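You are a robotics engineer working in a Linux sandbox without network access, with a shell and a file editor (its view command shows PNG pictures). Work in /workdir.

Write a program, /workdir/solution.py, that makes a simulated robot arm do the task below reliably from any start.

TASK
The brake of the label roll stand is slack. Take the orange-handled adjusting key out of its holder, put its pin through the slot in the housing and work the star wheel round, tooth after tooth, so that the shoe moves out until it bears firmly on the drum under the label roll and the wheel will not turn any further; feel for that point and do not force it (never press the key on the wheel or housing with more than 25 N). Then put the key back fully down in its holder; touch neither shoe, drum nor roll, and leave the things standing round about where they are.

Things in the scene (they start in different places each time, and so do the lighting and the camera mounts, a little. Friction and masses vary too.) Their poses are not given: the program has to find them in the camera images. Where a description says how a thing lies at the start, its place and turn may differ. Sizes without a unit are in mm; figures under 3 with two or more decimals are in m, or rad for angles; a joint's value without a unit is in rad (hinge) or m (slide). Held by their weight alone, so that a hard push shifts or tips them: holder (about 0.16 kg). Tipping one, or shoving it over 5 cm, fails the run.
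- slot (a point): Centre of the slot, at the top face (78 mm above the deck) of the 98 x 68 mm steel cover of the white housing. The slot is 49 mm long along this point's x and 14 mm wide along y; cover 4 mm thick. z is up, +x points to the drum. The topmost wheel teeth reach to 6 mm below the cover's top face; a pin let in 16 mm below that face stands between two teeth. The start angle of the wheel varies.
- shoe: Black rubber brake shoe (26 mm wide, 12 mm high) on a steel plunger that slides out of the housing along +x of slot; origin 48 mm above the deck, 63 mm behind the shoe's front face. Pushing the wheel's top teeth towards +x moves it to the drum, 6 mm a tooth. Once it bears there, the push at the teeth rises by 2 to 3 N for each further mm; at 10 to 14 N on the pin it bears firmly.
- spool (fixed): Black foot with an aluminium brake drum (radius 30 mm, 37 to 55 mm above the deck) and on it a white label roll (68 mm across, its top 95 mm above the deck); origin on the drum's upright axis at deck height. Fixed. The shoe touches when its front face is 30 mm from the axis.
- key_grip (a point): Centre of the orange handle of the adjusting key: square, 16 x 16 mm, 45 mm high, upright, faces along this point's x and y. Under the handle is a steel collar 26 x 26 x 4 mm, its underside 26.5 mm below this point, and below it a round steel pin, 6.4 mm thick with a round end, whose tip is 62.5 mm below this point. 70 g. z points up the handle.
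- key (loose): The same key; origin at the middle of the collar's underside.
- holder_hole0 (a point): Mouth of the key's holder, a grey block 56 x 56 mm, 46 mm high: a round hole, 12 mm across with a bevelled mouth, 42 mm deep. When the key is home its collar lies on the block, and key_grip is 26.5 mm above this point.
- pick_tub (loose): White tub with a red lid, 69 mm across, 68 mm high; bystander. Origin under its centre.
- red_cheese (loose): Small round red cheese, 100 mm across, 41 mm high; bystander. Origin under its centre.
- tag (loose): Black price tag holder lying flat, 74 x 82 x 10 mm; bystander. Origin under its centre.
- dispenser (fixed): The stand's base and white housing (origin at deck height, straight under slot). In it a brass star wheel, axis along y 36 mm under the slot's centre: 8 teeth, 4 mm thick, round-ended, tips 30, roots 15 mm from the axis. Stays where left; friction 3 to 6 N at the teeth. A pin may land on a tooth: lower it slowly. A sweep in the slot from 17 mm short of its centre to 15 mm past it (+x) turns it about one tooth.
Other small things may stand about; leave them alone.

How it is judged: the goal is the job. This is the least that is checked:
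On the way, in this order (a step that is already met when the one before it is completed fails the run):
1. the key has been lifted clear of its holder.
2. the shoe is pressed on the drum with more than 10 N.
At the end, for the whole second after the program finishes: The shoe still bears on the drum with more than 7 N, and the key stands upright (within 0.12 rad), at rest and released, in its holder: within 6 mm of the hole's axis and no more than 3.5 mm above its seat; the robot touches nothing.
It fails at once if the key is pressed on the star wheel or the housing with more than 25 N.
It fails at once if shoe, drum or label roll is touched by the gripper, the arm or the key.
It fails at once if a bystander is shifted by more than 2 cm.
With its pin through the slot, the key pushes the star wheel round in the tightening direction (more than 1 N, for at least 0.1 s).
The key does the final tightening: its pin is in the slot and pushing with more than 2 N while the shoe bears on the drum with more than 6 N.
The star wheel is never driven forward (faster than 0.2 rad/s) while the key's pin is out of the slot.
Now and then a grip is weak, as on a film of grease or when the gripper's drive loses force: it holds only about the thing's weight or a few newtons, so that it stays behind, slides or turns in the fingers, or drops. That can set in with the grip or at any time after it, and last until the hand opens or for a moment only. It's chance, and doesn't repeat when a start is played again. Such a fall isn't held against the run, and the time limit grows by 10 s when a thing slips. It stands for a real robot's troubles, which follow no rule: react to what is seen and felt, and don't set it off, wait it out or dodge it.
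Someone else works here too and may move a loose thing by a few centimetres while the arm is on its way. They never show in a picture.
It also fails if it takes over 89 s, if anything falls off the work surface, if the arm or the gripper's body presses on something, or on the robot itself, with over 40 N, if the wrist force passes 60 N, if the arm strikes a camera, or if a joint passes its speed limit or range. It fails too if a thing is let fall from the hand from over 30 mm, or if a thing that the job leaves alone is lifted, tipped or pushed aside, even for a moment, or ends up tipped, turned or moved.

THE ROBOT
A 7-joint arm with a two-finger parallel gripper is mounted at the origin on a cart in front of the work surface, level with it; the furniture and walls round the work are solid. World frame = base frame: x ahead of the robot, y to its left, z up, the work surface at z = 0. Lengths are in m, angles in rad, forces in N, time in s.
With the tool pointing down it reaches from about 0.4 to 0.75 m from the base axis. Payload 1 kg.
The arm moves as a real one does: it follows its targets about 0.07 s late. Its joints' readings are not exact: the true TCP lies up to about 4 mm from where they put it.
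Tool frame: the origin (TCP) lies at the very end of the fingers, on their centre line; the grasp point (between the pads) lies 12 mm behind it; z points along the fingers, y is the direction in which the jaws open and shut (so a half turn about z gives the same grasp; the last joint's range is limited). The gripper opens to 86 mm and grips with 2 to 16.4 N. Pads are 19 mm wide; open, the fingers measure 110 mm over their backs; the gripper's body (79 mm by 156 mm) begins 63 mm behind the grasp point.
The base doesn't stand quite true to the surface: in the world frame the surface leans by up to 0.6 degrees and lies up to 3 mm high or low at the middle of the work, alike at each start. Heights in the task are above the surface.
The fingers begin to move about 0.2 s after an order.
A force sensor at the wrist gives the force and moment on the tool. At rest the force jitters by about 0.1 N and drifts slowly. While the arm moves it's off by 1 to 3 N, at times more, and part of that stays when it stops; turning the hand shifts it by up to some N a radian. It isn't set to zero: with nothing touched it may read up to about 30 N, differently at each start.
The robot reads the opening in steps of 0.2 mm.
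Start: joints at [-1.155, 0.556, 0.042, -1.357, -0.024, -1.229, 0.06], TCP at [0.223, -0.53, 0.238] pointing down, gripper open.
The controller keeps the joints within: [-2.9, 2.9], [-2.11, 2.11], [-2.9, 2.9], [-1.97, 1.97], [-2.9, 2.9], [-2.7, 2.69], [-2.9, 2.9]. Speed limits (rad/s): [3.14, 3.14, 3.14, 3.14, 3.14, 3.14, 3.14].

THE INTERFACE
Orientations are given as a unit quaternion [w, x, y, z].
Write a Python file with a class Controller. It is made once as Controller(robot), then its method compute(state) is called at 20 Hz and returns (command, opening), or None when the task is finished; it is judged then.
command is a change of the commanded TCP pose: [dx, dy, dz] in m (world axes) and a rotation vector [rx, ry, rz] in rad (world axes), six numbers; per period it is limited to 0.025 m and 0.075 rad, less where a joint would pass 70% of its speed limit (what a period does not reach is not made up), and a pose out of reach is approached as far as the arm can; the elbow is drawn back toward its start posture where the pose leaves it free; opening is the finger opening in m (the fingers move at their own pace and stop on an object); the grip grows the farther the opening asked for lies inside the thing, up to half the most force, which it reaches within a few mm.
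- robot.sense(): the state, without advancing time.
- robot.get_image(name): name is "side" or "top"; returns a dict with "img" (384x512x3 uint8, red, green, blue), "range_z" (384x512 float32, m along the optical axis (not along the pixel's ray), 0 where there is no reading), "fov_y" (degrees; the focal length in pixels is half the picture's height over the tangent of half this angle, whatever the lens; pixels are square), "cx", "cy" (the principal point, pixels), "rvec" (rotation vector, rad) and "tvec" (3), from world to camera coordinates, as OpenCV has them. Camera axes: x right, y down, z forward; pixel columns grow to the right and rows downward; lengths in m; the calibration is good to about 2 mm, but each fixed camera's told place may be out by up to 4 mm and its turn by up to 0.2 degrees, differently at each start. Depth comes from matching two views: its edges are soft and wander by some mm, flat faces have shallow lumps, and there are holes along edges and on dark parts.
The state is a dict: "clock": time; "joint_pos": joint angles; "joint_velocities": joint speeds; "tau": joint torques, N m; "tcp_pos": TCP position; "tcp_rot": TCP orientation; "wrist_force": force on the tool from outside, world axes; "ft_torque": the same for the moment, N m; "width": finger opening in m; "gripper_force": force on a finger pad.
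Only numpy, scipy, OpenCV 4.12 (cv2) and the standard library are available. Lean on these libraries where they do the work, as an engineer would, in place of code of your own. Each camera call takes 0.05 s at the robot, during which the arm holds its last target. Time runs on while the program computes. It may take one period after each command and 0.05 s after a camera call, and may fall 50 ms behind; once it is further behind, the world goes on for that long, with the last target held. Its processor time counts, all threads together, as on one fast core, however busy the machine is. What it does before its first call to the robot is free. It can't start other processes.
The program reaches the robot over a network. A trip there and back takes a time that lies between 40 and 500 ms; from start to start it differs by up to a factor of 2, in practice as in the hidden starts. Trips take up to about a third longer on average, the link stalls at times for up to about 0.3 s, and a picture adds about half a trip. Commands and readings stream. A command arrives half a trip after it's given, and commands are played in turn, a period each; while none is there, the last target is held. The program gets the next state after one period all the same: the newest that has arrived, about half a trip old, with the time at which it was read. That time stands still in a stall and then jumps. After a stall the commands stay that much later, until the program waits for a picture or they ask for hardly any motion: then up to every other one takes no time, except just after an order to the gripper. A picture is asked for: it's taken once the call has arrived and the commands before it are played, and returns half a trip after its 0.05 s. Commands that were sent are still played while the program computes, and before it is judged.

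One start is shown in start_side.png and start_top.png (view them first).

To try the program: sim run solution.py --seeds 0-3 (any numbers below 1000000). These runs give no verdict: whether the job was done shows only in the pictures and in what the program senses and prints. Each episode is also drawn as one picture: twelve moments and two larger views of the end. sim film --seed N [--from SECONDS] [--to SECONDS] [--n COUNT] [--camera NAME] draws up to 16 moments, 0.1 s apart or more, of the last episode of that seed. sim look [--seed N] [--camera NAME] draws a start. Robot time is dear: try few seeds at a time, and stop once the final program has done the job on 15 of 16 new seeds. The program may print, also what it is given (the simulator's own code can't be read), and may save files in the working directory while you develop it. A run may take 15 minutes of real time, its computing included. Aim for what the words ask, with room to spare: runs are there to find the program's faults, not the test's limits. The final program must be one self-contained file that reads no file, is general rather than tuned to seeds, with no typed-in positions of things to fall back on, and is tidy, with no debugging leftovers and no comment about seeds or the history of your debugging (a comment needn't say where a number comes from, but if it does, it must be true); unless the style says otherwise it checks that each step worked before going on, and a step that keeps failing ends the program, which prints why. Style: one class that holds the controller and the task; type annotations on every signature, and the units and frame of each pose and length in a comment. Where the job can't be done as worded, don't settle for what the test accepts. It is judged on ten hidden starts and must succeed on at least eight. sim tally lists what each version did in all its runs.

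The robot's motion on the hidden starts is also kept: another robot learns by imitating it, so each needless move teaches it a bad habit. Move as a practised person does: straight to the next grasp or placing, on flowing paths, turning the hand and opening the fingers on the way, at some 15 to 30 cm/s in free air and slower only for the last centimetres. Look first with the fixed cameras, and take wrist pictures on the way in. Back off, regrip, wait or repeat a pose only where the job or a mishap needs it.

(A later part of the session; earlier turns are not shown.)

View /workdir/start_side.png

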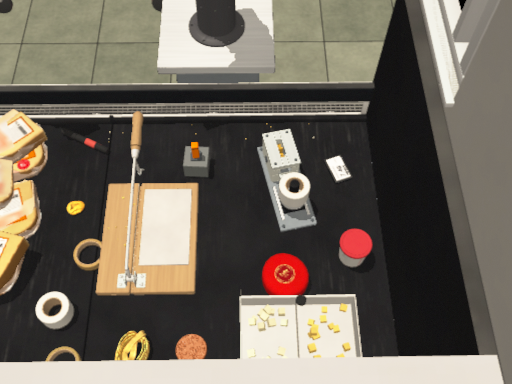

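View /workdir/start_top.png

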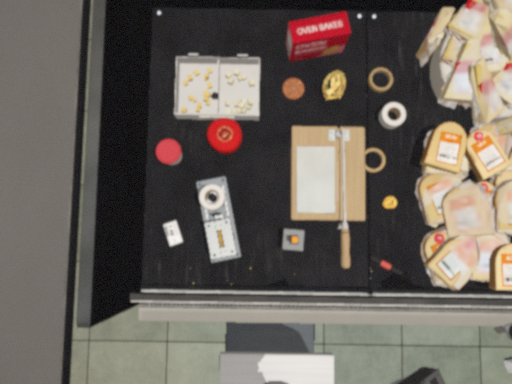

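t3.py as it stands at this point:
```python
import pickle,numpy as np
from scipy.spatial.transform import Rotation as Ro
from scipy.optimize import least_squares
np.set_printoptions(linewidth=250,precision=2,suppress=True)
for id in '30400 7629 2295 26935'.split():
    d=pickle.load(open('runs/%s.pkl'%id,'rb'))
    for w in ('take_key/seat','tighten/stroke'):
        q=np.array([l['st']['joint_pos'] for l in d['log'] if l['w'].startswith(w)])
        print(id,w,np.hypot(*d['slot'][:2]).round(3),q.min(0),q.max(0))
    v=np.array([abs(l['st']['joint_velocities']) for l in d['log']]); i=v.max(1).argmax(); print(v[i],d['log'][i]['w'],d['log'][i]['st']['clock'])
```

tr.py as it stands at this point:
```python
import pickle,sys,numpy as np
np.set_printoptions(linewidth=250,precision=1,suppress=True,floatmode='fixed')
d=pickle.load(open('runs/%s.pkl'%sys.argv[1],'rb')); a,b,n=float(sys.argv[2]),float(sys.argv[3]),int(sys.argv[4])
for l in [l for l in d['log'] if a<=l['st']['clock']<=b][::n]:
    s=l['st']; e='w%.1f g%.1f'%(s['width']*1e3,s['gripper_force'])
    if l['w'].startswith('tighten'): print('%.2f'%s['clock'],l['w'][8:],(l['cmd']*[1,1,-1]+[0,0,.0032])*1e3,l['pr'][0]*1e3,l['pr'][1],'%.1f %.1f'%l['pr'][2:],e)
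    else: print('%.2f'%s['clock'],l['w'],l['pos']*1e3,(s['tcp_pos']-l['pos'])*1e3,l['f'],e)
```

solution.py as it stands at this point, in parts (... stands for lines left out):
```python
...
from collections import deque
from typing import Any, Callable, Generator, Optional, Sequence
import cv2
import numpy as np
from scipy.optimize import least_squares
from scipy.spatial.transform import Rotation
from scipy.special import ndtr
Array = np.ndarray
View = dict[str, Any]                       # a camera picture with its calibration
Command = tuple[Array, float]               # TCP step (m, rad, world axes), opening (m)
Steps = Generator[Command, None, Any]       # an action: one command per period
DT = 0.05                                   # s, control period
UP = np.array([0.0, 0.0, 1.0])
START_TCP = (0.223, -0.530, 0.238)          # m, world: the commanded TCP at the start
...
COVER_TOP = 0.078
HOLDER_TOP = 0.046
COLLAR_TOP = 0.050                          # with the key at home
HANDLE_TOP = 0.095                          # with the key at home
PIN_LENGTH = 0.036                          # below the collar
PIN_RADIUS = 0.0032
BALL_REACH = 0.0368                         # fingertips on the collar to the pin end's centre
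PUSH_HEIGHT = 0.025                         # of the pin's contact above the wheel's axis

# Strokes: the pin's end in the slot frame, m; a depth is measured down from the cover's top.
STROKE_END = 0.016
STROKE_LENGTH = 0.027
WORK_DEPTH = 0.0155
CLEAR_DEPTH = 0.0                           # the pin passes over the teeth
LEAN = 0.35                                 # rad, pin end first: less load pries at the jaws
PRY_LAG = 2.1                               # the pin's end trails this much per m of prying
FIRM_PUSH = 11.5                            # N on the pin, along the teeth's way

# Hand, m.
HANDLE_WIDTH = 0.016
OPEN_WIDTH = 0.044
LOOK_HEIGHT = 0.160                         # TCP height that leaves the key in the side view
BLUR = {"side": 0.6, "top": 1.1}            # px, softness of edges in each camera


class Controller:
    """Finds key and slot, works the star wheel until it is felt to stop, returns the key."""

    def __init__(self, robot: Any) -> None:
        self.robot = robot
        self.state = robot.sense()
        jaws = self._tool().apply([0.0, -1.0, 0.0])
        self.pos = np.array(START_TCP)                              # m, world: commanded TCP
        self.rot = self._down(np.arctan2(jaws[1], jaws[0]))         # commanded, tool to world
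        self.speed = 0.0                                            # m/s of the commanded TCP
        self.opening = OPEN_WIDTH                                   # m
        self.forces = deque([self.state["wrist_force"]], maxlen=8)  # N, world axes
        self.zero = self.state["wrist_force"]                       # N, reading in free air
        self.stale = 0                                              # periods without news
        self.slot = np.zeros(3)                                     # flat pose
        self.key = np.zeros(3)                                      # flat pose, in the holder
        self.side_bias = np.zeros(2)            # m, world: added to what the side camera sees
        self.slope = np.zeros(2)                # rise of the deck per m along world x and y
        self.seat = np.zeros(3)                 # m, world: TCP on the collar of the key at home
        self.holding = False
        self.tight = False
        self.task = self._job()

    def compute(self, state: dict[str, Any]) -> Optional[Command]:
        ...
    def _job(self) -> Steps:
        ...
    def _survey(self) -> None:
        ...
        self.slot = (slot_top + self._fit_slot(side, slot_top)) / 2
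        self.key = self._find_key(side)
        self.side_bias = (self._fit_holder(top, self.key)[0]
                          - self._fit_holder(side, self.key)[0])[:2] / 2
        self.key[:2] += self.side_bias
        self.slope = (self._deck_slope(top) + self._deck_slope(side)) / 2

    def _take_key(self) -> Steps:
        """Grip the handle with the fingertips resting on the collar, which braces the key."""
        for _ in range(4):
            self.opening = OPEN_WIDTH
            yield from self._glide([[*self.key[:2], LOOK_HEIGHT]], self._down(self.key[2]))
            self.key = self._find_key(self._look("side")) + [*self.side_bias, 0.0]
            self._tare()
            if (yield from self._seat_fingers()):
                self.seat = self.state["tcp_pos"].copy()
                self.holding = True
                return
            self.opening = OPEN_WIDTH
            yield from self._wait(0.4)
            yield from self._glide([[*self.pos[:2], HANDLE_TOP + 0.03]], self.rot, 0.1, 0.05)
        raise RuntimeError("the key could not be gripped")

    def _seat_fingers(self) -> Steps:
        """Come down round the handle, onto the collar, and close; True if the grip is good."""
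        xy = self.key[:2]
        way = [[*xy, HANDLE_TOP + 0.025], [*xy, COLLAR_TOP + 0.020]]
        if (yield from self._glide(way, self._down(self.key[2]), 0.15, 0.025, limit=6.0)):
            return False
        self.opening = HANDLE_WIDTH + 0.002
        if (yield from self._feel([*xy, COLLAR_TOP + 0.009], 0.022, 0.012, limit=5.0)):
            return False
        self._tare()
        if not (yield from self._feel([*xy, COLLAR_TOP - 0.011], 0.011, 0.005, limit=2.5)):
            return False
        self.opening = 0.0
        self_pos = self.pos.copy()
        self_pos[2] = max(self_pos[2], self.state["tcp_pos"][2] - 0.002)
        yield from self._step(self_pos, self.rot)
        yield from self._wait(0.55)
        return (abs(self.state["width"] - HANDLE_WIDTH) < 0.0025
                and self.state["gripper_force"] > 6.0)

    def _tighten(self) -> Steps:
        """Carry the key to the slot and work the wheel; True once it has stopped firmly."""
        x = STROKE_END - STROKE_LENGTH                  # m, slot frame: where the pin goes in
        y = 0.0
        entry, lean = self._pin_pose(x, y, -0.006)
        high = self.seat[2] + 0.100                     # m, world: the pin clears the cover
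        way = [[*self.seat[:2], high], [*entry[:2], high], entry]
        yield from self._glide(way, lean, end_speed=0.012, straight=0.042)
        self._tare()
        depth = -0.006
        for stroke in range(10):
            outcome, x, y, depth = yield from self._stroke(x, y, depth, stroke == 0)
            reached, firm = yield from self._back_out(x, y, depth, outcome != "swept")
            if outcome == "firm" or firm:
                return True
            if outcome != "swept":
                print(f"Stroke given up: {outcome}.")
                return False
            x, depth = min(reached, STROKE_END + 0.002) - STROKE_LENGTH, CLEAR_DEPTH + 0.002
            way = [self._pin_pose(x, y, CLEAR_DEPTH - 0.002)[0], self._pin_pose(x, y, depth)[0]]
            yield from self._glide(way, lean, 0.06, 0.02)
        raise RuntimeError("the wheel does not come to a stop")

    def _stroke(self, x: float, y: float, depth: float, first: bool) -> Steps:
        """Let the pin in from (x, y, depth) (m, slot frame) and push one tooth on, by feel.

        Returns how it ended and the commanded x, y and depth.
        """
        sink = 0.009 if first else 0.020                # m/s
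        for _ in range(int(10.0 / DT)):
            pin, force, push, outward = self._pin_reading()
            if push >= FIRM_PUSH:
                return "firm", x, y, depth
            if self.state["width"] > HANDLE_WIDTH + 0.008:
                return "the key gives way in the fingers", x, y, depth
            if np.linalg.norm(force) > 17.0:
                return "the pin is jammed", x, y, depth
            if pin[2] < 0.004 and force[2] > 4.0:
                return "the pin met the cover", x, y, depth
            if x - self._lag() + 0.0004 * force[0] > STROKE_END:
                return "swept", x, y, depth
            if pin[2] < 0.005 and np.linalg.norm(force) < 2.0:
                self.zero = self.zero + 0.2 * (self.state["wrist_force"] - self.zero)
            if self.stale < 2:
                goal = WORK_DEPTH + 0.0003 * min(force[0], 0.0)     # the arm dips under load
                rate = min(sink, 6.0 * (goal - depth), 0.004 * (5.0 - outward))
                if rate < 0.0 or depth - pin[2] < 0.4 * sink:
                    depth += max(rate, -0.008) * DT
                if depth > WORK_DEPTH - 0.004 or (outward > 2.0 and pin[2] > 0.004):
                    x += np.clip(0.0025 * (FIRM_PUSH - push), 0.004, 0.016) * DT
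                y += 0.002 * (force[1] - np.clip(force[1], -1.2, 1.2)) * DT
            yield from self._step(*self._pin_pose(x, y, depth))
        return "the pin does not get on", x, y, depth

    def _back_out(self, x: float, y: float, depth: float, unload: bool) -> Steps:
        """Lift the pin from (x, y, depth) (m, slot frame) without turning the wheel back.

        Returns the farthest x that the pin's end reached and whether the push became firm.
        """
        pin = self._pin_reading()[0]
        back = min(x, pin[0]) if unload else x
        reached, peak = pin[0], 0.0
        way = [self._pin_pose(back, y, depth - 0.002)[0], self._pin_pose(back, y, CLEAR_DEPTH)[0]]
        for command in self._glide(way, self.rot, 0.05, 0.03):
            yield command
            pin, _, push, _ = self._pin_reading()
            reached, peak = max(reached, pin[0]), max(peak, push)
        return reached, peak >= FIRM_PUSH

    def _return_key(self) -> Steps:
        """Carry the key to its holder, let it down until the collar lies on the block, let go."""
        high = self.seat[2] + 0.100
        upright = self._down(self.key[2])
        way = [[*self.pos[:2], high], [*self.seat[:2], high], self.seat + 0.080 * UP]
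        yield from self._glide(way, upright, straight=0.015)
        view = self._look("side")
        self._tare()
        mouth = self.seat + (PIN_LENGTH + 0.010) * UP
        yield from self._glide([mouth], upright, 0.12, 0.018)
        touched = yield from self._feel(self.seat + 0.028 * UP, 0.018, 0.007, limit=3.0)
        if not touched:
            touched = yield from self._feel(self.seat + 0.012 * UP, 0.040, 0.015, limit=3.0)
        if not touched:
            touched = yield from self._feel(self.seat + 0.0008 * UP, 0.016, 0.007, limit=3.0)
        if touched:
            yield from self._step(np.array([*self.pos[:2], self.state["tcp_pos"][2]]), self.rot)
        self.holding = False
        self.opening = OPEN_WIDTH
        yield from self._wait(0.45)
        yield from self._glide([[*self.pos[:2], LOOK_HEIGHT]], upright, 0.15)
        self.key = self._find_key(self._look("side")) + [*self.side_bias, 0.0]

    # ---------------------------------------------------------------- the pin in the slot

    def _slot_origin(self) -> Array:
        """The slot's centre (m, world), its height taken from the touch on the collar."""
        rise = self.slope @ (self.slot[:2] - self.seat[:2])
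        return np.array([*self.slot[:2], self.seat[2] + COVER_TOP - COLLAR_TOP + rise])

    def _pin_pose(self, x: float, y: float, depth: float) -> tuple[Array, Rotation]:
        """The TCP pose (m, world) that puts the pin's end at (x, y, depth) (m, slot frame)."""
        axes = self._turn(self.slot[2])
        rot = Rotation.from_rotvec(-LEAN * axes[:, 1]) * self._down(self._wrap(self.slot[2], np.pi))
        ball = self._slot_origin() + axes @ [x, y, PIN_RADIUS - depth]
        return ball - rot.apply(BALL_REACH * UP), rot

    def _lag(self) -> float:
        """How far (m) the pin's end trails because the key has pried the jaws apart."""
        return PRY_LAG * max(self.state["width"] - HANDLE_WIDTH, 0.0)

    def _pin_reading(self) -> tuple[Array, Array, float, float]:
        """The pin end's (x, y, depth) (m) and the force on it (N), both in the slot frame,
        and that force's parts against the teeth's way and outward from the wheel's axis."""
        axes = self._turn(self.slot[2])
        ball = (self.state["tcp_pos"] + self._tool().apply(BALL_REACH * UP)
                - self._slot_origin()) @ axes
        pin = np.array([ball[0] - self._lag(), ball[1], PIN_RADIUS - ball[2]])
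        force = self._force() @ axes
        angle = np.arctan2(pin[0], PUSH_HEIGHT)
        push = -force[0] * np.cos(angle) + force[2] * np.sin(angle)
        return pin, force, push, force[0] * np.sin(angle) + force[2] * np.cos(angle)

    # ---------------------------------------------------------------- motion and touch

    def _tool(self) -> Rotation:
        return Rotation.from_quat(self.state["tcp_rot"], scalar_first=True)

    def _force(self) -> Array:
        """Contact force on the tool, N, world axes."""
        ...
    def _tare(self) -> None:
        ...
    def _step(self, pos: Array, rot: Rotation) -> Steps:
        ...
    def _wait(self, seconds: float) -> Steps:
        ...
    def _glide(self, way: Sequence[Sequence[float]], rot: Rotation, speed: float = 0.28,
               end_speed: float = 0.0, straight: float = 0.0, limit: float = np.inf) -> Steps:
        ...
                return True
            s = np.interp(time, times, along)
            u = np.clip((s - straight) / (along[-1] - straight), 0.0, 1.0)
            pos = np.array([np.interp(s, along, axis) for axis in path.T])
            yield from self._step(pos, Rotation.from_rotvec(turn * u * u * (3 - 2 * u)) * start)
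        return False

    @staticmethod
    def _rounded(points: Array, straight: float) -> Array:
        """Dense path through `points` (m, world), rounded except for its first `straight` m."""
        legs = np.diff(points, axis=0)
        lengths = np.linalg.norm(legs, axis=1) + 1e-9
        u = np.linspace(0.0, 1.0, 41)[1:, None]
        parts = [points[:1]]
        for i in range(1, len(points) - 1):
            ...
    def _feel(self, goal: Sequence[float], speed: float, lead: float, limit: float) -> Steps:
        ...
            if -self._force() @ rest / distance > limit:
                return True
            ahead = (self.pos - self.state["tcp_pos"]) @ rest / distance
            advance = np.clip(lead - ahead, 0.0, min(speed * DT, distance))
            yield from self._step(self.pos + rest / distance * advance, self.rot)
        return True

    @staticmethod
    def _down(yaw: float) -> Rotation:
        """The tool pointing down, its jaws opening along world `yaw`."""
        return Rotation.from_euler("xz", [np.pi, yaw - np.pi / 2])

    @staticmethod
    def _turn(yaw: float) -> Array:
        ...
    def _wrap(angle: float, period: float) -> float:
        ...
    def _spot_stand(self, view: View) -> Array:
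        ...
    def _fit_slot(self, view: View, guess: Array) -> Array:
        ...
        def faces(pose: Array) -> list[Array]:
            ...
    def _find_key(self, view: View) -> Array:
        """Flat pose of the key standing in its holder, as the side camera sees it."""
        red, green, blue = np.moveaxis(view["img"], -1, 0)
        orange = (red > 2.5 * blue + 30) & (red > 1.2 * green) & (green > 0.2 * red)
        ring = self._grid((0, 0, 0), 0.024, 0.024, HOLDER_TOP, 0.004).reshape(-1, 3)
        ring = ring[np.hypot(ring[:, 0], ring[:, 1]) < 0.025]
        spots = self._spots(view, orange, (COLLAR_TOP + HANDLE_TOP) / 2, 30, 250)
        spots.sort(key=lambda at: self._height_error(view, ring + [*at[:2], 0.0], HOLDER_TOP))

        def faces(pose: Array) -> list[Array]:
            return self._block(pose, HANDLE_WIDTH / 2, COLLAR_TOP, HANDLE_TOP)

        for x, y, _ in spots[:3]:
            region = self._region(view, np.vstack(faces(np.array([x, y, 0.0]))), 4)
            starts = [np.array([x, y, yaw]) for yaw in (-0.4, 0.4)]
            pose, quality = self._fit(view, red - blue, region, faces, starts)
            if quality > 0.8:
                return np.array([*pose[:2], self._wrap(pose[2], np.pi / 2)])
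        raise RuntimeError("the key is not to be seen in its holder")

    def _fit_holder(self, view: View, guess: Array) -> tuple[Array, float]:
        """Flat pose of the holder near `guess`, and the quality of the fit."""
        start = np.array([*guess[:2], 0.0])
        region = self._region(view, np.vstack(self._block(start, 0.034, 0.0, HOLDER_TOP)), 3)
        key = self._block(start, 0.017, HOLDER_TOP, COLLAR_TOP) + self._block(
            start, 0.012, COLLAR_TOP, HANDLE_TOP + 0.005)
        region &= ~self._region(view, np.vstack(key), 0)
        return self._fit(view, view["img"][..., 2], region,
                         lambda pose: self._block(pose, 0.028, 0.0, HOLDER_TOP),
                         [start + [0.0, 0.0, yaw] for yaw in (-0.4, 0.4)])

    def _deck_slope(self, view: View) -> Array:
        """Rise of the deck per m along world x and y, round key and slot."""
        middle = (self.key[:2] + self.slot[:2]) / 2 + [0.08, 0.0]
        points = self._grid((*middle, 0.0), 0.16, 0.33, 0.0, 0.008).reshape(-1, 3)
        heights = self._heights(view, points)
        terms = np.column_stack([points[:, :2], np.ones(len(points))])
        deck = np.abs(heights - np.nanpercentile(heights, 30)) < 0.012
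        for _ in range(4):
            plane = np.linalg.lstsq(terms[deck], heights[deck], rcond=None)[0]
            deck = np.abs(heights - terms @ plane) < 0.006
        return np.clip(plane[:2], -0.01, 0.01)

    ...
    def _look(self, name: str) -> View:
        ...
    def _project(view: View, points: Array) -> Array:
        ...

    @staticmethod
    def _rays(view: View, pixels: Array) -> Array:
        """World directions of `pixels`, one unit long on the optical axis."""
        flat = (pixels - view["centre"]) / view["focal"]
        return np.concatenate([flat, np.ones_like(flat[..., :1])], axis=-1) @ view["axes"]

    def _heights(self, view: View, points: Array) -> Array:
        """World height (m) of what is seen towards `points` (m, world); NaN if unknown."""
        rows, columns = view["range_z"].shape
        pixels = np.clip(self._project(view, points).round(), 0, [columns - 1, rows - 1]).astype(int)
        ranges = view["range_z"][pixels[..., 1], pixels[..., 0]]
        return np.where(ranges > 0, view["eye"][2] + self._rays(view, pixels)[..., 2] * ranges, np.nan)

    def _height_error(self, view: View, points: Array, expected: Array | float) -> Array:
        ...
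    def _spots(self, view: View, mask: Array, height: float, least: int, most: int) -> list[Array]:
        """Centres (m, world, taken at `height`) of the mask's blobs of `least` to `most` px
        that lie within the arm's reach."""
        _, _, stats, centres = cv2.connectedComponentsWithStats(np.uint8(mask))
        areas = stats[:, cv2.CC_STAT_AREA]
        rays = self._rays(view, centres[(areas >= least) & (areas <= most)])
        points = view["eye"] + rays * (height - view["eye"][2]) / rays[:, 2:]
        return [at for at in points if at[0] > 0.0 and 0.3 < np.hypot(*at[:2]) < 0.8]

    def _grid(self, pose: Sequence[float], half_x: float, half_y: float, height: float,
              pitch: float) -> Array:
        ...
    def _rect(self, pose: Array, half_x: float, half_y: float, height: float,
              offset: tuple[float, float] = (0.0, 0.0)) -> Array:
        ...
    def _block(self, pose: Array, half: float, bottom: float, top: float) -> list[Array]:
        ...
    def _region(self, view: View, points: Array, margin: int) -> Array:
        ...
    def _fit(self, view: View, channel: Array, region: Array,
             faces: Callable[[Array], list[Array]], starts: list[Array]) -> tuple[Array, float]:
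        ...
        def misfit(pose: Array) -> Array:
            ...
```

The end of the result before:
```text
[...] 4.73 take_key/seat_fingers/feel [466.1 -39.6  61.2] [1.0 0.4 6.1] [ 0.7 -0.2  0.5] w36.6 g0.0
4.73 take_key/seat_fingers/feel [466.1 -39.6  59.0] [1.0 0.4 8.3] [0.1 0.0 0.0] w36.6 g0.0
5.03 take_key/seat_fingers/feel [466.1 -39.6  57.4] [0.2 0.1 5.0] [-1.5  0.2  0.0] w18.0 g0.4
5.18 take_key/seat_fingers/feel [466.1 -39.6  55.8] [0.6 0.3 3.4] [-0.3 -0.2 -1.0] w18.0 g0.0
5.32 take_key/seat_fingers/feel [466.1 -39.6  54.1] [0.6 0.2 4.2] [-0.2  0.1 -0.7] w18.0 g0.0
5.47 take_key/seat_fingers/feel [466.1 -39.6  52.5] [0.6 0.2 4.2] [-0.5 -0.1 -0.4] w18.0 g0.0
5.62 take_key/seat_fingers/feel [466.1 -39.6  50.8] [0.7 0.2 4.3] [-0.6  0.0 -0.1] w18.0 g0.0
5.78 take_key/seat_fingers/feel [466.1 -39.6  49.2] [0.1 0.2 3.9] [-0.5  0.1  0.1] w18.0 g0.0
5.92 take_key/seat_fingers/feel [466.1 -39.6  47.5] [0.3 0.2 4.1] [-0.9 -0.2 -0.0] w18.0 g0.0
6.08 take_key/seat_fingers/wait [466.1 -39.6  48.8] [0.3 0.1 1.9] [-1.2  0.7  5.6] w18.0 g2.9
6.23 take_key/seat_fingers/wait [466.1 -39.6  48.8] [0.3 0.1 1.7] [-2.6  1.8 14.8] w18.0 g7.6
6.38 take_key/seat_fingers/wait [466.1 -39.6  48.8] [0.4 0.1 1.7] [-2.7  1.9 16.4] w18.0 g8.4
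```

```bash
cd /workdir; cat > t4.py <<'E'
import pickle,numpy as np,glob
from scipy.spatial.transform import Rotation as Ro
from scipy.optimize import least_squares
np.set_printoptions(linewidth=250,precision=3,suppress=True)
S=[l['st'] for f in glob.glob('runs/*.pkl') for l in pickle.load(open(f,'rb'))['log'][::8]]+[l[0] for l in pickle.load(open('data/m.pkl','rb'))[0][::4]]
Q=np.array([s['joint_pos'] for s in S]); P=np.array([s['tcp_pos'] for s in S]); R=Ro.from_quat([s['tcp_rot'] for s in S],scalar_first=True)
def fk(Q,sg,x):
    ax=np.array([[0,0,1],[0,sg[0],0],[0,0,1],[0,sg[1],0],[0,0,1],[0,sg[2],0],[0,0,1.]])
    r=Ro.identity(len(Q)); Ms=[]
    for i in range(7): r=r*Ro.from_rotvec(Q[:,i:i+1]*ax[i]); Ms.append(r.as_matrix())
    return r,np.concatenate(Ms,2)
import itertools
for sg in itertools.product((1,-1),repeat=3):
    r,M=fk(Q,sg,None); d=r.inv()*R; e=(d*d.mean().inv()).magnitude().mean()
    if e<.02:
        A=np.concatenate([M,np.tile(np.eye(3),(len(Q),1,1))],2).reshape(-1,24); x=np.linalg.lstsq(A,P.ravel(),rcond=1e-6)[0]
        print(sg,e,np.abs(A@x-P.ravel()).max(),x.reshape(-1,3),d.mean().as_rotvec()); best=sg,x,d.mean()
sg,x,D=best
def F(q):
    r,M=fk(q[None],sg,None); return M[0]@x[:21]+x[21:],r[0]*D
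from solution import Controller as C
for sx,sy,yaw in[(.43,.10,.3),(.43,.16,.3),(.45,.12,.3),(.47,.16,.3),(.447,.22,-.2),(.508,.16,.63)]:
  for z in(.066,.09,.11):
    o=[]
    for lean in(0,5,10,15,20):
        rot=Ro.from_rotvec(-np.radians(lean)*C._turn(yaw)[:,1])*C._down(yaw); p=np.array([sx-.005,sy,z])-rot.apply([0,0,.0368])
        q0=np.array([.3,.5,0,-1.8,0,-.8,1.5])
        def res(q):
            a,b=F(q); return np.r_[a-p,(b*rot.inv()).as_rotvec(),q[2]*.01]
        o.append(least_squares(res,q0).x[3])
    print(sx,sy,'r %.3f'%np.hypot(sx,sy),z,np.array(o))
E
python t4.py
```

```text
(1, -1, -1) 6.990754145481649e-16 1.27675647831893e-15 [[ 0.     0.047  0.141]
 [ 0.     0.047  0.227]
 [-0.    -0.036  0.227]
 [-0.    -0.036  0.176]
 [ 0.    -0.023  0.176]
 [-0.    -0.023  0.155]
 [ 0.    -0.     0.155]
 [ 0.     0.     0.141]] [0.    0.    3.142]
0.43 0.1 r 0.441 0.066 [-1.964 -2.053 -2.141 -2.227 -2.309]
0.43 0.1 r 0.441 0.09 [-1.941 -2.029 -2.117 -2.203 -2.288]
0.43 0.1 r 0.441 0.11 [-1.919 -2.007 -2.094 -2.18  -2.265]
0.43 0.16 r 0.459 0.066 [-1.912 -2.005 -2.099 -2.198 -2.335]
0.43 0.16 r 0.459 0.09 [-1.889 -1.982 -2.075 -2.171 -2.279]
0.43 0.16 r 0.459 0.11 [-1.868 -1.959 -2.052 -2.146 -2.247]
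0.45 0.12 r 0.466 0.066 [-1.891 -1.983 -2.074 -2.165 -2.257]
0.45 0.12 r 0.466 0.09 [-1.869 -1.96  -2.051 -2.141 -2.232]
0.45 0.12 r 0.466 0.11 [-1.847 -1.938 -2.028 -2.118 -2.208]
0.47 0.16 r 0.496 0.066 [-1.795 -1.892 -1.988 -2.085 -2.191]
0.47 0.16 r 0.496 0.09 [-1.774 -1.869 -1.965 -2.061 -2.161]
0.47 0.16 r 0.496 0.11 [-1.753 -1.848 -1.943 -2.038 -2.136]
0.447 0.22 r 0.498 0.066 [-1.789 -1.876 -1.966 -2.061 -2.161]
0.447 0.22 r 0.498 0.09 [-1.767 -1.853 -1.941 -2.033 -2.129]
0.447 0.22 r 0.498 0.11 [-1.747 -1.831 -1.918 -2.008 -2.1  ]
0.508 0.16 r 0.533 0.066 [-1.678 -1.767 -1.851 -1.928 -1.992]
0.508 0.16 r 0.533 0.09 [-1.657 -1.746 -1.831 -1.909 -1.978]
0.508 0.16 r 0.533 0.11 [-1.636 -1.726 -1.811 -1.891 -1.963]
```

```bash
cd /workdir; cat > t5.py <<'E'
import pickle,numpy as np,cv2,glob
from scipy.spatial.transform import Rotation as Ro
from solution import Controller as C
rows=[]
for id in '30400 7629 2295 26935'.split():
    d=pickle.load(open('runs/%s.pkl'%id,'rb'))
    P=[p for p in d['pics'][2:] if abs(p[4][2]-.16)<1e-3][:5:2]
    for n,v,st,w,pos in P:
        R=Ro.from_quat(st['tcp_rot'],scalar_first=True); p=st['tcp_pos']-[*d['bias'],0]
        T=lambda x,y,h:p+R.apply([x,-y,-h]); hw=st['width']/2
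        c=C._project(v,T(0,hw,0)).astype(int); K=12
        a=cv2.resize(v['img'][c[1]-18:c[1]+10,c[0]-14:c[0]+14],None,fx=K,fy=K,interpolation=cv2.INTER_NEAREST); a=np.clip(a*1.6,0,255).astype(np.uint8)
        for q in([T(.0095,hw,0),T(-.0095,hw,0),T(-.0095,hw+.006,0),T(.0095,hw+.006,0)],[T(.0095,hw+.006,.02),T(-.0095,hw+.006,.02),T(-.0095,hw+.006,0),T(.0095,hw+.006,0)]):
            cv2.polylines(a,[((C._project(v,np.array(q))-c+[14.5,18.5])*K).astype(np.int32)],True,(0,255,255),1)
        cv2.putText(a,id+' %.1f'%((st['tcp_pos']-pos)[2]*1e3),(2,12),0,.45,(0,255,255)); rows.append(a)
while len(rows)%5: rows.append(rows[0]*0)
cv2.imwrite('v0.png',np.vstack([np.hstack(rows[i:i+5]) for i in range(0,len(rows),5)])[...,::-1])
E
python t5.py
```

View /workdir/v0.png

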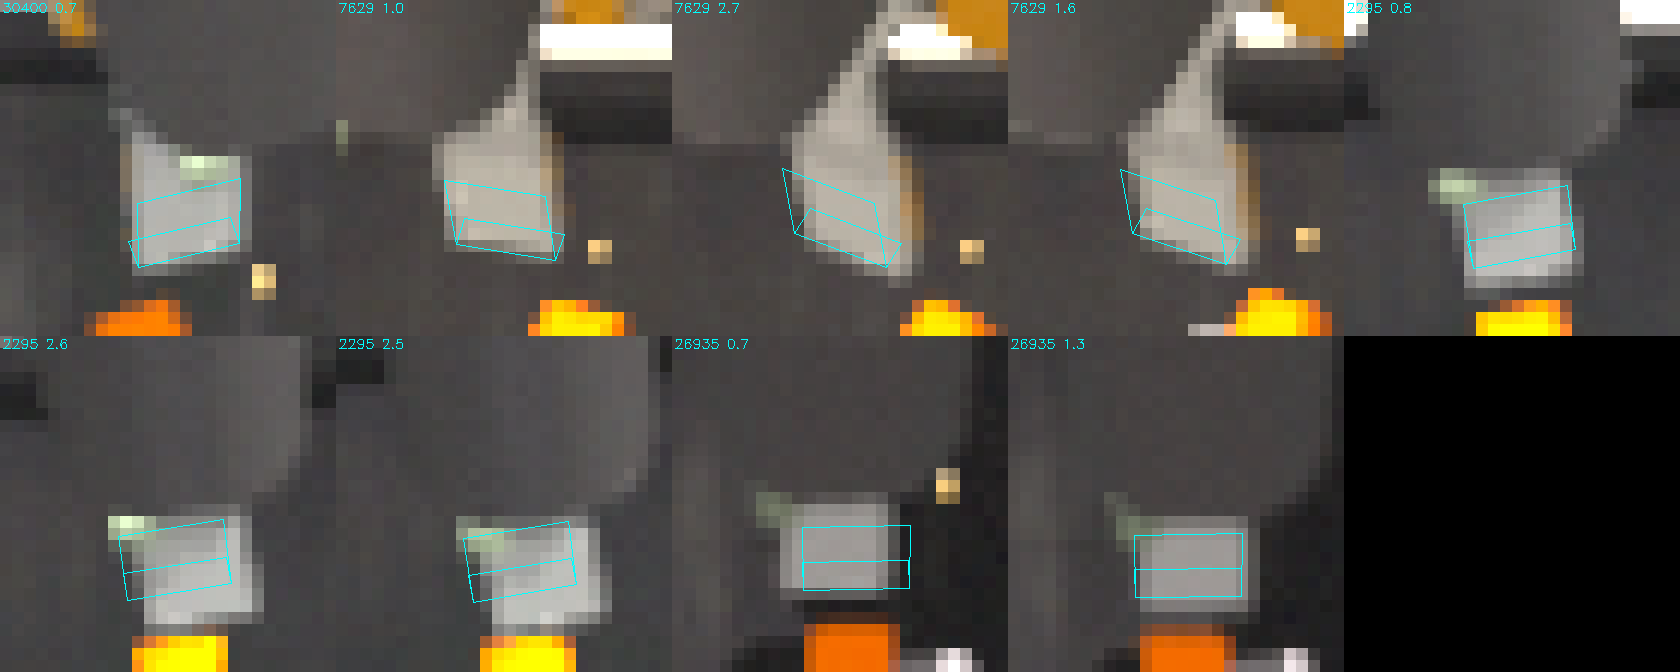

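```bash
cd /workdir; python - <<'E'
s=open('solution.py').read()
def sub(a,b,new):
    global s
    i=s.index(a); j=s.index(b,i); s=s[:i]+new+s[j:]
sub("PUSH_HEIGHT =","# Hand, m.",'''AXIS_DEPTH = 0.036                          # the wheel's axis below the cover's top

# A stroke follows a tooth round the wheel. The grip bears little sideways load on the pin, so the
# arc lies on the wheel's forward side, where much of the push acts along the key. The centre of
# the pin's round end is placed in wheel coordinates: (angle from upright towards the drum in rad,
# y of the slot frame in m, radius from the wheel's axis in m).
ENTRY_ANGLE = -0.12
END_ANGLE = 0.85
LAST_ANGLE = 0.98                           # the end of a stroke in which the shoe begins to bear
WORK_RADIUS = 0.025
TIP_RADIUS = 0.0332                         # farther out, the pin passes over the teeth
COVER_RADIUS = AXIS_DEPTH + PIN_RADIUS      # the pin's tip is level with the cover's top
MOST_LEAN = 0.21                            # rad, pin end first
PRY_LAG = 2.1                               # the pin's end trails this much per m of prying
BEARING_PUSH = 6.5                          # N on the pin: more than the wheel's friction
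LEAST_FIRM_PUSH = 10.0                      # N
FIRM_PUSH = 11.5                            # N

''')
s=s.replace("LOOK_HEIGHT = 0.160 ","FINGER_TIP = (0.0195, 0.006)                # width and thickness\nLOOK_HEIGHT = 0.166 ")
s=s.replace('''        self.slope = np.zeros(2) ''','''        self.hand_bias = np.zeros(2)            # m, world: TCP as seen less TCP as read
        self.parallax = np.zeros(2)             # change of hand_bias per m that the deck is high
        self.slope = np.zeros(2) ''')
sub("    def _take_key","    def _slot_origin",'''    def _take_key(self) -> Steps:
        """Look at key and finger together, then grip the handle."""
        for _ in range(5):
            self.opening = OPEN_WIDTH
            above = [*self.key[:2] - self.hand_bias, LOOK_HEIGHT]
            yield from self._glide([above], self._down(self.key[2]))
            yield from self._wait(0.15)
            view = self._look("side")
            self._tare()
            expected, self.key = self.key, self._find_key(view) + [*self.side_bias, 0.0]
            self._find_finger(view)
            if np.linalg.norm(self.key[:2] - expected[:2]) > 0.015:
                continue
            if (yield from self._seat_fingers()):
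                self.seat = self.state["tcp_pos"].copy()
                self.hand_bias = self.hand_bias + self.parallax * (self.seat[2] - COLLAR_TOP)
                self.holding = True
                return
            self.opening = OPEN_WIDTH
            yield from self._wait(0.4)
            yield from self._glide([[*self.pos[:2], HANDLE_TOP + 0.03]], self.rot, 0.1, 0.05)
        raise RuntimeError("the key could not be gripped")

    def _seat_fingers(self) -> Steps:
        """Close with the fingertips resting on the collar, which braces the key against the
        push; True if the grip is good."""
        xy = self.key[:2] - self.hand_bias
        way = [[*xy, HANDLE_TOP + 0.025], [*xy, COLLAR_TOP + 0.020]]
        if (yield from self._glide(way, self._down(self.key[2]), 0.15, 0.025, limit=7.0)):
            return False
        self.opening = HANDLE_WIDTH + 0.002
        if (yield from self._feel([*xy, COLLAR_TOP + 0.008], 0.025, 0.012, limit=5.0)):
            return False
        self._tare()
        if not (yield from self._feel([*xy, COLLAR_TOP - 0.011], 0.009, 0.004, limit=2.0)):
            return False
        self.opening = 0.0
        yield from self._ease_off(0.001)
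        yield from self._wait(0.55)
        return (abs(self.state["width"] - HANDLE_WIDTH) < 0.0025
                and self.state["gripper_force"] > 6.0)

    def _tighten(self) -> Steps:
        """Carry the key to the slot and work the wheel; True once it has stopped firmly."""
        pin = np.array([ENTRY_ANGLE, 0.0, COVER_RADIUS + 0.005])        # wheel coordinates
        entry, lean = self._pin_pose(pin)
        high = self.seat[2] + CARRY_RISE
        way = [[*self.seat[:2], high], [*entry[:2], high], entry]
        yield from self._glide(way, lean, end_speed=0.009, straight=0.042)
        self._tare()
        for stroke in range(10):
            outcome = yield from self._stroke(pin, 0.008 if stroke == 0 else 0.014)
            pin[::2] = ENTRY_ANGLE, COVER_RADIUS - 0.001
            firm = yield from self._back_out(pin if outcome == "swept" else None)
            if outcome == "firm" or firm:
                return True
            if outcome != "swept":
                print(f"Stroke given up: {outcome}.")
                return False
        raise RuntimeError("the wheel does not come to a stop")

    def _stroke(self, pin: Array, sink: float) -> Steps:
        """Let the pin in at `sink` m/s and push one tooth on, by feel; returns how it ended.

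        `pin` is the commanded place in wheel coordinates and is moved along.
        """
        goal = WORK_RADIUS                              # m, trimmed for the arm's give
        for _ in range(int(10.0 / DT)):
            (angle, _, radius), (push, sideways, outward) = self._pin_reading()
            load = np.linalg.norm([push, sideways, outward])
            pried = self.state["width"] - HANDLE_WIDTH
            engaged = radius < TIP_RADIUS - 0.003
            end = LAST_ANGLE if push > BEARING_PUSH else END_ANGLE
            if engaged and push >= (FIRM_PUSH if pried < 0.003 else LEAST_FIRM_PUSH):
                return "firm"
            if pried > 0.008:
                return "the key gives way in the fingers"
            if load > 17.0:
                return "the pin is jammed"
            if radius > TIP_RADIUS + 0.003 and outward > 4.0:
                return "the pin met the cover"
            if angle > end - 0.03:
                return "swept"
            if radius > TIP_RADIUS + 0.001 and load < 2.0:
                self.zero = self.zero + 0.2 * (self.state["wrist_force"] - self.zero)
            if self.stale < 2:
                if engaged and push > 2.0:
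                    goal = np.clip(goal + 2.0 * (WORK_RADIUS - radius) * DT,
                                   WORK_RADIUS - 0.002, WORK_RADIUS + 0.004)
                spare = 2.0 + 0.4 * max(push, 0.0) - outward            # N, before the pin rises
                inward = max(min(sink, 7.0 * (pin[2] - goal), 0.005 * spare), -0.015)
                if inward < 0.0 or radius - pin[2] < 0.35 * sink:
                    pin[2] -= inward * DT
                if pin[2] < goal + 0.003 or (spare < 0.5 and radius < TIP_RADIUS + 0.003):
                    give = 0.0006 * max(push - 4.0, 0.0) + PRY_LAG * max(pried, 0.0)
                    rest = (end - pin[0]) * WORK_RADIUS + give
                    speed = np.clip(min(0.0025 * (FIRM_PUSH - push), 5.0 * rest), 0.003, 0.016)
                    pin[0] += speed / pin[2] * DT
                pin[1] += 0.002 * (sideways - np.clip(sideways, -1.2, 1.2)) * DT
            yield from self._step(*self._pin_pose(pin))
        return "the pin does not get on"

    def _back_out(self, next_entry: Optional[Array]) -> Steps:
        """Lift the pin without turning the wheel back, and go on to `next_entry` (wheel
        coordinates), if any. True if the last, late readings still showed a firm push."""
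        here = self._pin_reading()[0]
        free = self._pin_pose(here + [0.0, 0.0, 0.001])[0]
        x = min(here[2] * np.sin(here[0]), 0.017)       # m, slot frame: clear of the slot's end
        top = np.array([np.arctan2(x, COVER_RADIUS), here[1], np.hypot(x, COVER_RADIUS)])
        way = [free, self._pin_pose(top)[0]]
        if next_entry is not None:
            way += [self._pin_pose(next_entry + [0.0, 0.0, rise])[0] for rise in (0.003, 0.0)]
        firm = False
        for command in self._glide(way, self.rot, 0.055, 0.03 if next_entry is None else 0.014):
            yield command
            place, force = self._pin_reading()
            firm |= place[2] < TIP_RADIUS - 0.003 and force[0] >= FIRM_PUSH
        return firm

    def _return_key(self) -> Steps:
        """Carry the key to its holder, let it down until the collar lies on the block, let go."""
        high = self.seat[2] + CARRY_RISE
        upright = self._down(self.key[2])
        way = [[*self.pos[:2], high], [*self.key[:2] - self.hand_bias, high]]
        yield from self._glide(way, upright, straight=0.015)
        hole = self._find_holder(self._look("side")) + self.side_bias
        self._tare()
        yield from self._let_down(np.array([*hole - self.hand_bias, self.seat[2]]))
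        self.holding = False
        self.opening = OPEN_WIDTH
        yield from self._wait(0.4)
        yield from self._glide([[*self.pos[:2], LOOK_HEIGHT]], upright, 0.15)
        self.key = self._find_key(self._look("side")) + [*self.side_bias, 0.0]

    def _let_down(self, home: Array) -> Steps:
        """Feel the pin into the hole; `home` (m, world) is the TCP with the key fully down."""
        shifts = [(0, 0), (5, 0), (-5, 0), (0, 5), (0, -5), (10, 0), (-10, 0), (15, 0), (-15, 0)]
        for shift in np.array(shifts) / 1000:           # m, along the tool's x and y
            goal = home + self.rot.apply([*shift, 0.0]) * [1.0, 1.0, 0.0]
            mouth = goal + (PIN_LENGTH + 0.007) * UP
            way = [[*mouth[:2], max(self.pos[2] - 0.03, mouth[2]) + 0.002], mouth]
            yield from self._glide(way, self.rot, 0.12, 0.014)
            for rise, speed in ((PIN_LENGTH - 0.007, 0.014), (0.010, 0.04), (0.0008, 0.016)):
                if (yield from self._feel(goal + rise * UP, speed, 0.4 * speed, limit=3.5)):
                    yield from self._ease_off(0.0)
                    break
            if self.pos[2] - home[2] < PIN_LENGTH - 0.008:
                return
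            yield from self._glide([self.pos + 0.005 * UP], self.rot, 0.05)
        raise RuntimeError("the pin does not find the holder's hole")

    # ---------------------------------------------------------------- the pin in the slot

''')
s=s.replace("FINGER_TIP = (","CARRY_RISE = 0.098                          # above the key's seat; the pin clears the cover\nFINGER_TIP = (")
sub("    def _slot_origin","    # ---------------------------------------------------------------- motion",'''    def _wheel_centre(self) -> Array:
        """The wheel's centre (m, world as the arm reads it); its height comes from the touch on
        the collar."""
        xy = self.slot[:2] - self.hand_bias
        deck = self.seat[2] - COLLAR_TOP + self.slope @ (xy - self.seat[:2])
        return np.array([*xy, deck + COVER_TOP - AXIS_DEPTH])

    def _pin_pose(self, pin: Array) -> tuple[Array, Rotation]:
        """The TCP pose (m, world) that puts the pin's end at `pin` (wheel coordinates)."""
        axes = self._turn(self.slot[2])
        # Leaning draws the wrist in, which the elbow allows only some way out from the base.
        lean = np.clip(2.9 * (np.hypot(*self.slot[:2]) - 0.42), 0.0, MOST_LEAN)
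        rot = Rotation.from_rotvec(-lean * axes[:, 1]) * self._down(self._wrap(self.slot[2], np.pi))
        ball = self._wheel_centre() + axes @ [pin[2] * np.sin(pin[0]), pin[1], pin[2] * np.cos(pin[0])]
        return ball - rot.apply(BALL_REACH * UP), rot

    def _pin_reading(self) -> tuple[Array, Array]:
        """The pin's end in wheel coordinates, and the force on it (N): against the teeth's way,
        along the slot's y, and outward from the wheel's axis."""
        axes = self._turn(self.slot[2])
        x, y, z = (self.state["tcp_pos"] + self._tool().apply(BALL_REACH * UP)
                   - self._wheel_centre()) @ axes
        x -= PRY_LAG * max(self.state["width"] - HANDLE_WIDTH, 0.0)
        angle = np.arctan2(x, z)
        force = Rotation.from_euler("y", -angle).apply(self._force() @ axes)
        return np.array([angle, y, np.hypot(x, z)]), force * [-1.0, 1.0, 1.0]

''')
s=s.replace('''    @staticmethod
    def _down(''','''    def _ease_off(self, press: float) -> Steps:
        """After a touch from above, command the TCP no lower than `press` m under its reading."""
        height = max(self.pos[2], self.state["tcp_pos"][2] - press)
        yield from self._step(np.array([*self.pos[:2], height]), self.rot)

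    @staticmethod
    def _down(''')
s=s.replace('''        orange = (red > 2.5 * blue + 30) & (red > 1.2 * green) & (green > 0.2 * red)''','''        orange = (red > 2.5 * blue + 30) & (red > 1.2 * green) & (green > 0.2 * red)''')
sub("    def _fit_holder","    def _deck_slope",'''    def _find_holder(self, view: View) -> Array:
        """The empty holder's (x, y) (m, world) as the side camera sees it, near where it stood."""
        last = self.key[:2] - self.side_bias
        places = self._grid((*last, 0.0), 0.06, 0.06, 0.0, 0.005).reshape(-1, 1, 3)
        top = self._grid((0, 0, 0), 0.024, 0.024, HOLDER_TOP, 0.008).reshape(-1, 3)
        errors = self._height_error(view, places + top, HOLDER_TOP)
        fits = [self._fit_holder(view, guess) for guess in (last, places[errors.argmin(), 0])]
        pose, quality = max(fits, key=lambda fit: fit[1])
        return pose[:2] if quality > 0.7 else last

    def _fit_holder(self, view: View, guess: Array) -> tuple[Array, float]:
        """Flat pose of the holder near `guess`, and the quality of the fit."""
        start = np.array([*guess[:2], 0.0])
        region = self._region(view, np.vstack(self._block(start, 0.034, 0.0, HOLDER_TOP)), 3)
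        key = self._block(start, 0.017, HOLDER_TOP, COLLAR_TOP) + self._block(
            start, 0.012, COLLAR_TOP, HANDLE_TOP + 0.02)
        region &= ~self._region(view, np.vstack(key), 0)
        blue = view["img"][..., 2]
        outline = np.minimum(blue, np.percentile(blue[region], 75))     # evens out lit patches
        return self._fit(view, outline, region,
                         lambda pose: self._block(pose, 0.028, 0.0, HOLDER_TOP),
                         [start + [0.0, 0.0, yaw] for yaw in (-0.4, 0.4)])

    def _find_finger(self, view: View) -> None:
        """Set the hand's bias from the tip of the finger that faces the side camera."""
        tcp, tool = self.state["tcp_pos"], self._tool()
        inner, (width, thickness) = self.state["width"] / 2, FINGER_TIP
        outline = np.array([[1, 0], [1, 1], [-1, 1], [-1, 0]]) * [width / 2, thickness] + [0, inner]
        tip = tcp + tool.apply(np.column_stack([outline * [1, -1], np.zeros(4)]))
        end = tip[1:3].mean(axis=0)

        def faces(shift: Array) -> list[Array]:
            low = tip + [*shift, 0.0]
            high = low + 0.04 * UP
            return [np.array([high[i], low[i], low[i + 1], high[i + 1]]) for i in range(3)]

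        blue = np.ascontiguousarray(view["img"][..., 2])
        pattern = np.zeros((7, 13), np.float32)
        pattern[:5, 2:11] = 1.0                         # a light stub, its end at pixel (6, 4.5)
        left, upper = np.int32(self._project(view, end).round()) - [12, 10]
        scores = cv2.matchTemplate(blue[upper:upper + 18, left:left + 25], pattern,
                                   cv2.TM_CCOEFF_NORMED)
        seen = np.add(cv2.minMaxLoc(scores)[3], [left + 6, upper + 4.5])
        shift = (self._on_level(view, seen, end[2]) - end)[:2]
        stub = tip + [*shift, 0.0]
        region = self._region(view, np.vstack([stub, stub + 0.008 * UP]), 2)
        shift, quality = self._fit(view, blue, region, faces, [shift])
        bias = shift + self.side_bias
        if quality > 0.7 and np.linalg.norm(bias) < 0.015:
            self.hand_bias = bias
            self.parallax = (end - view["eye"])[:2] / (view["eye"][2] - end[2])
        else:
            self.parallax = np.zeros(2)

''')
s=s.replace('''        rays = self._rays(view, centres[(areas >= least) & (areas <= most)])
        points = view["eye"] + rays * (height - view["eye"][2]) / rays[:, 2:]
''','''        points = self._on_level(view, centres[(areas >= least) & (areas <= most)], height)
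''')
s=s.replace('''    def _heights(''','''    def _on_level(self, view: View, pixels: Array, height: float) -> Array:
        """Where the rays of `pixels` meet the level `height` (m, world)."""
        rays = self._rays(view, pixels)
        return view["eye"] + rays * (height - view["eye"][2]) / rays[..., 2:]

    def _heights(''')
open('solution.py','w').write(s)
E
cat > t6.py <<'E'
import pickle,numpy as np,glob,sys,time
from solution import *
np.set_printoptions(linewidth=250,precision=1,suppress=True)
class C(Controller):
    def __init__(s): pass
    def _fit(s,*a):
        r=super()._fit(*a); s.q=getattr(s,'q',[])+[round(float(r[1]),2)]; return r
for id in sys.argv[1:]:
    d=pickle.load(open('runs/%s.pkl'%id,'rb')); c=C(); c.side_bias=d['bias']; print('==',id)
    for n,v,st,w,pos in d['pics'][1:]:
        if n=='top': continue
        v={**v,'img':np.float32(v['img'])}; c.state=st; c.q=[]; t=time.time()
        if pos[2]>.155:
            try: c.key=c._find_key(v)+[*c.side_bias,0]
            except RuntimeError as e: print(e)
            c.hand_bias=np.zeros(2); 
            if pos[2]<.2: c._find_finger(v)
            else: print('holder',(c._fit_holder(v,c.key)[0][:2]+c.side_bias)*1e3)
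            print(w,c.key*[1e3,1e3,57.3],'hand',c.hand_bias*1e3,c.q,'%.2f'%(time.time()-t))
        else: print('   holder',(c._find_holder(v)+c.side_bias)*1e3,c.q,'%.2f'%(time.time()-t))
E
python t6.py 30400 7629 2295 26935
```

```text
== 30400
holder [463.1  57.7]
 [464.7  56.2  16.8] hand [0. 0.] [0.31, 0.96, 0.93] 0.09
 [464.7  56.2  17.9] hand [1.3 0.6] [0.3, 0.3, 0.96, 0.96] 0.06
   holder [461.3  57.6] [0.9, 0.9] 0.11
 [467.1  55.9  14.9] hand [5.  4.6] [0.31, 0.3, 0.97, 0.91] 0.06
== 7629
holder [ 451.7 -101.7]
 [ 452.6 -101.    -9.5] hand [0. 0.] [0.34, 0.3, 0.95, 0.96] 0.08
 [ 452.5 -101.2   -9.6] hand [-0.9 -0.7] [0.34, 0.3, 0.95, 0.99] 0.05
   holder [ 447.3 -101.3] [0.93, 0.92] 0.11
 [ 453.3 -101.6  -23. ] hand [3.6 3.5] [0.35, 0.3, 0.95, 0.97] 0.05
 [ 453.  -101.8  -22. ] hand [2.7 3.2] [0.34, 0.3, 0.94, 0.97] 0.05
   holder [ 447.9 -100.8] [0.92, 0.91] 0.10
 [ 453.4 -102.7  -19.5] hand [4.  3.5] [0.34, 0.3, 0.94, 0.98] 0.06
 [ 453.3 -102.6  -17.5] hand [1.5 2.8] [0.34, 0.3, 0.95, 0.96] 0.06
   holder [ 448.1 -101.3] [0.92, 0.92] 0.10
 [ 451.5 -101.6  -11.2] hand [3.8 3.4] [0.34, 0.3, 0.94, 0.94] 0.05
 [ 451.7 -101.4  -11.8] hand [4. 3.] [0.35, 0.3, 0.95, 0.92] 0.05
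   holder [ 447.  -100.3] [0.92, 0.92] 0.10
 [ 452.5 -101.1   -8.2] hand [3.7 3.6] [0.34, 0.3, 0.95, 0.97] 0.06
== 2295
holder [464.4 -38.6]
 [466.1 -39.6  10.8] hand [0. 0.] [0.3, 0.96, 0.83] 0.08
 [466.1 -39.6  10.7] hand [5.3 0.3] [0.3, 0.24, 0.96, 0.94] 0.05
   holder [466.9 -37.7] [0.86, 0.84] 0.09
 [473.3 -38.4   9.1] hand [10.3  5.4] [0.96, 0.97] 0.02
 [473.3 -38.4   9.1] hand [7.5 4.6] [0.96, 0.88] 0.02
   holder [476.  -37.1] [0.82, 0.76] 0.08
 [481.8 -38.9  10.1] hand [10.1  5.4] [0.96, 0.97] 0.02
 [481.8 -38.9  10.2] hand [7.6 4.9] [0.3, 0.25, 0.96, 0.88] 0.05
   holder [481.8 -38.9] [0.69, 0.6] 0.07
 [490.  -38.4  10.9] hand [9.7 5.5] [0.24, 0.3, 0.96, 0.96] 0.05
 [490.1 -38.4  11. ] hand [7.4 4.9] [0.96, 0.88] 0.02
   holder [490.1 -38.4] [0.62, 0.38] 0.06
 [498.5 -37.7  10.1] hand [9.8 5.9] [0.3, 0.96, 0.95] 0.04
== 26935
holder [487.8  57.2]
 [489.8  56.1   1.9] hand [0. 0.] [0.3, 0.3, 0.96, 0.95] 0.09
 [489.5  56.1   1.9] hand [ 0.8 -4. ] [0.3, 0.29, 0.97, 0.92] 0.05
   holder [484.9  56.3] [0.85, 0.85] 0.11
 [491.2  55.9   1.2] hand [ 4.2 -1.1] [0.3, 0.3, 0.96, 0.93] 0.05
the key is not to be seen in its holder
 [491.2  55.9   1.2] hand [3.1 0.9] [0.3, 0.29, 0.26, 0.92] 0.05
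```

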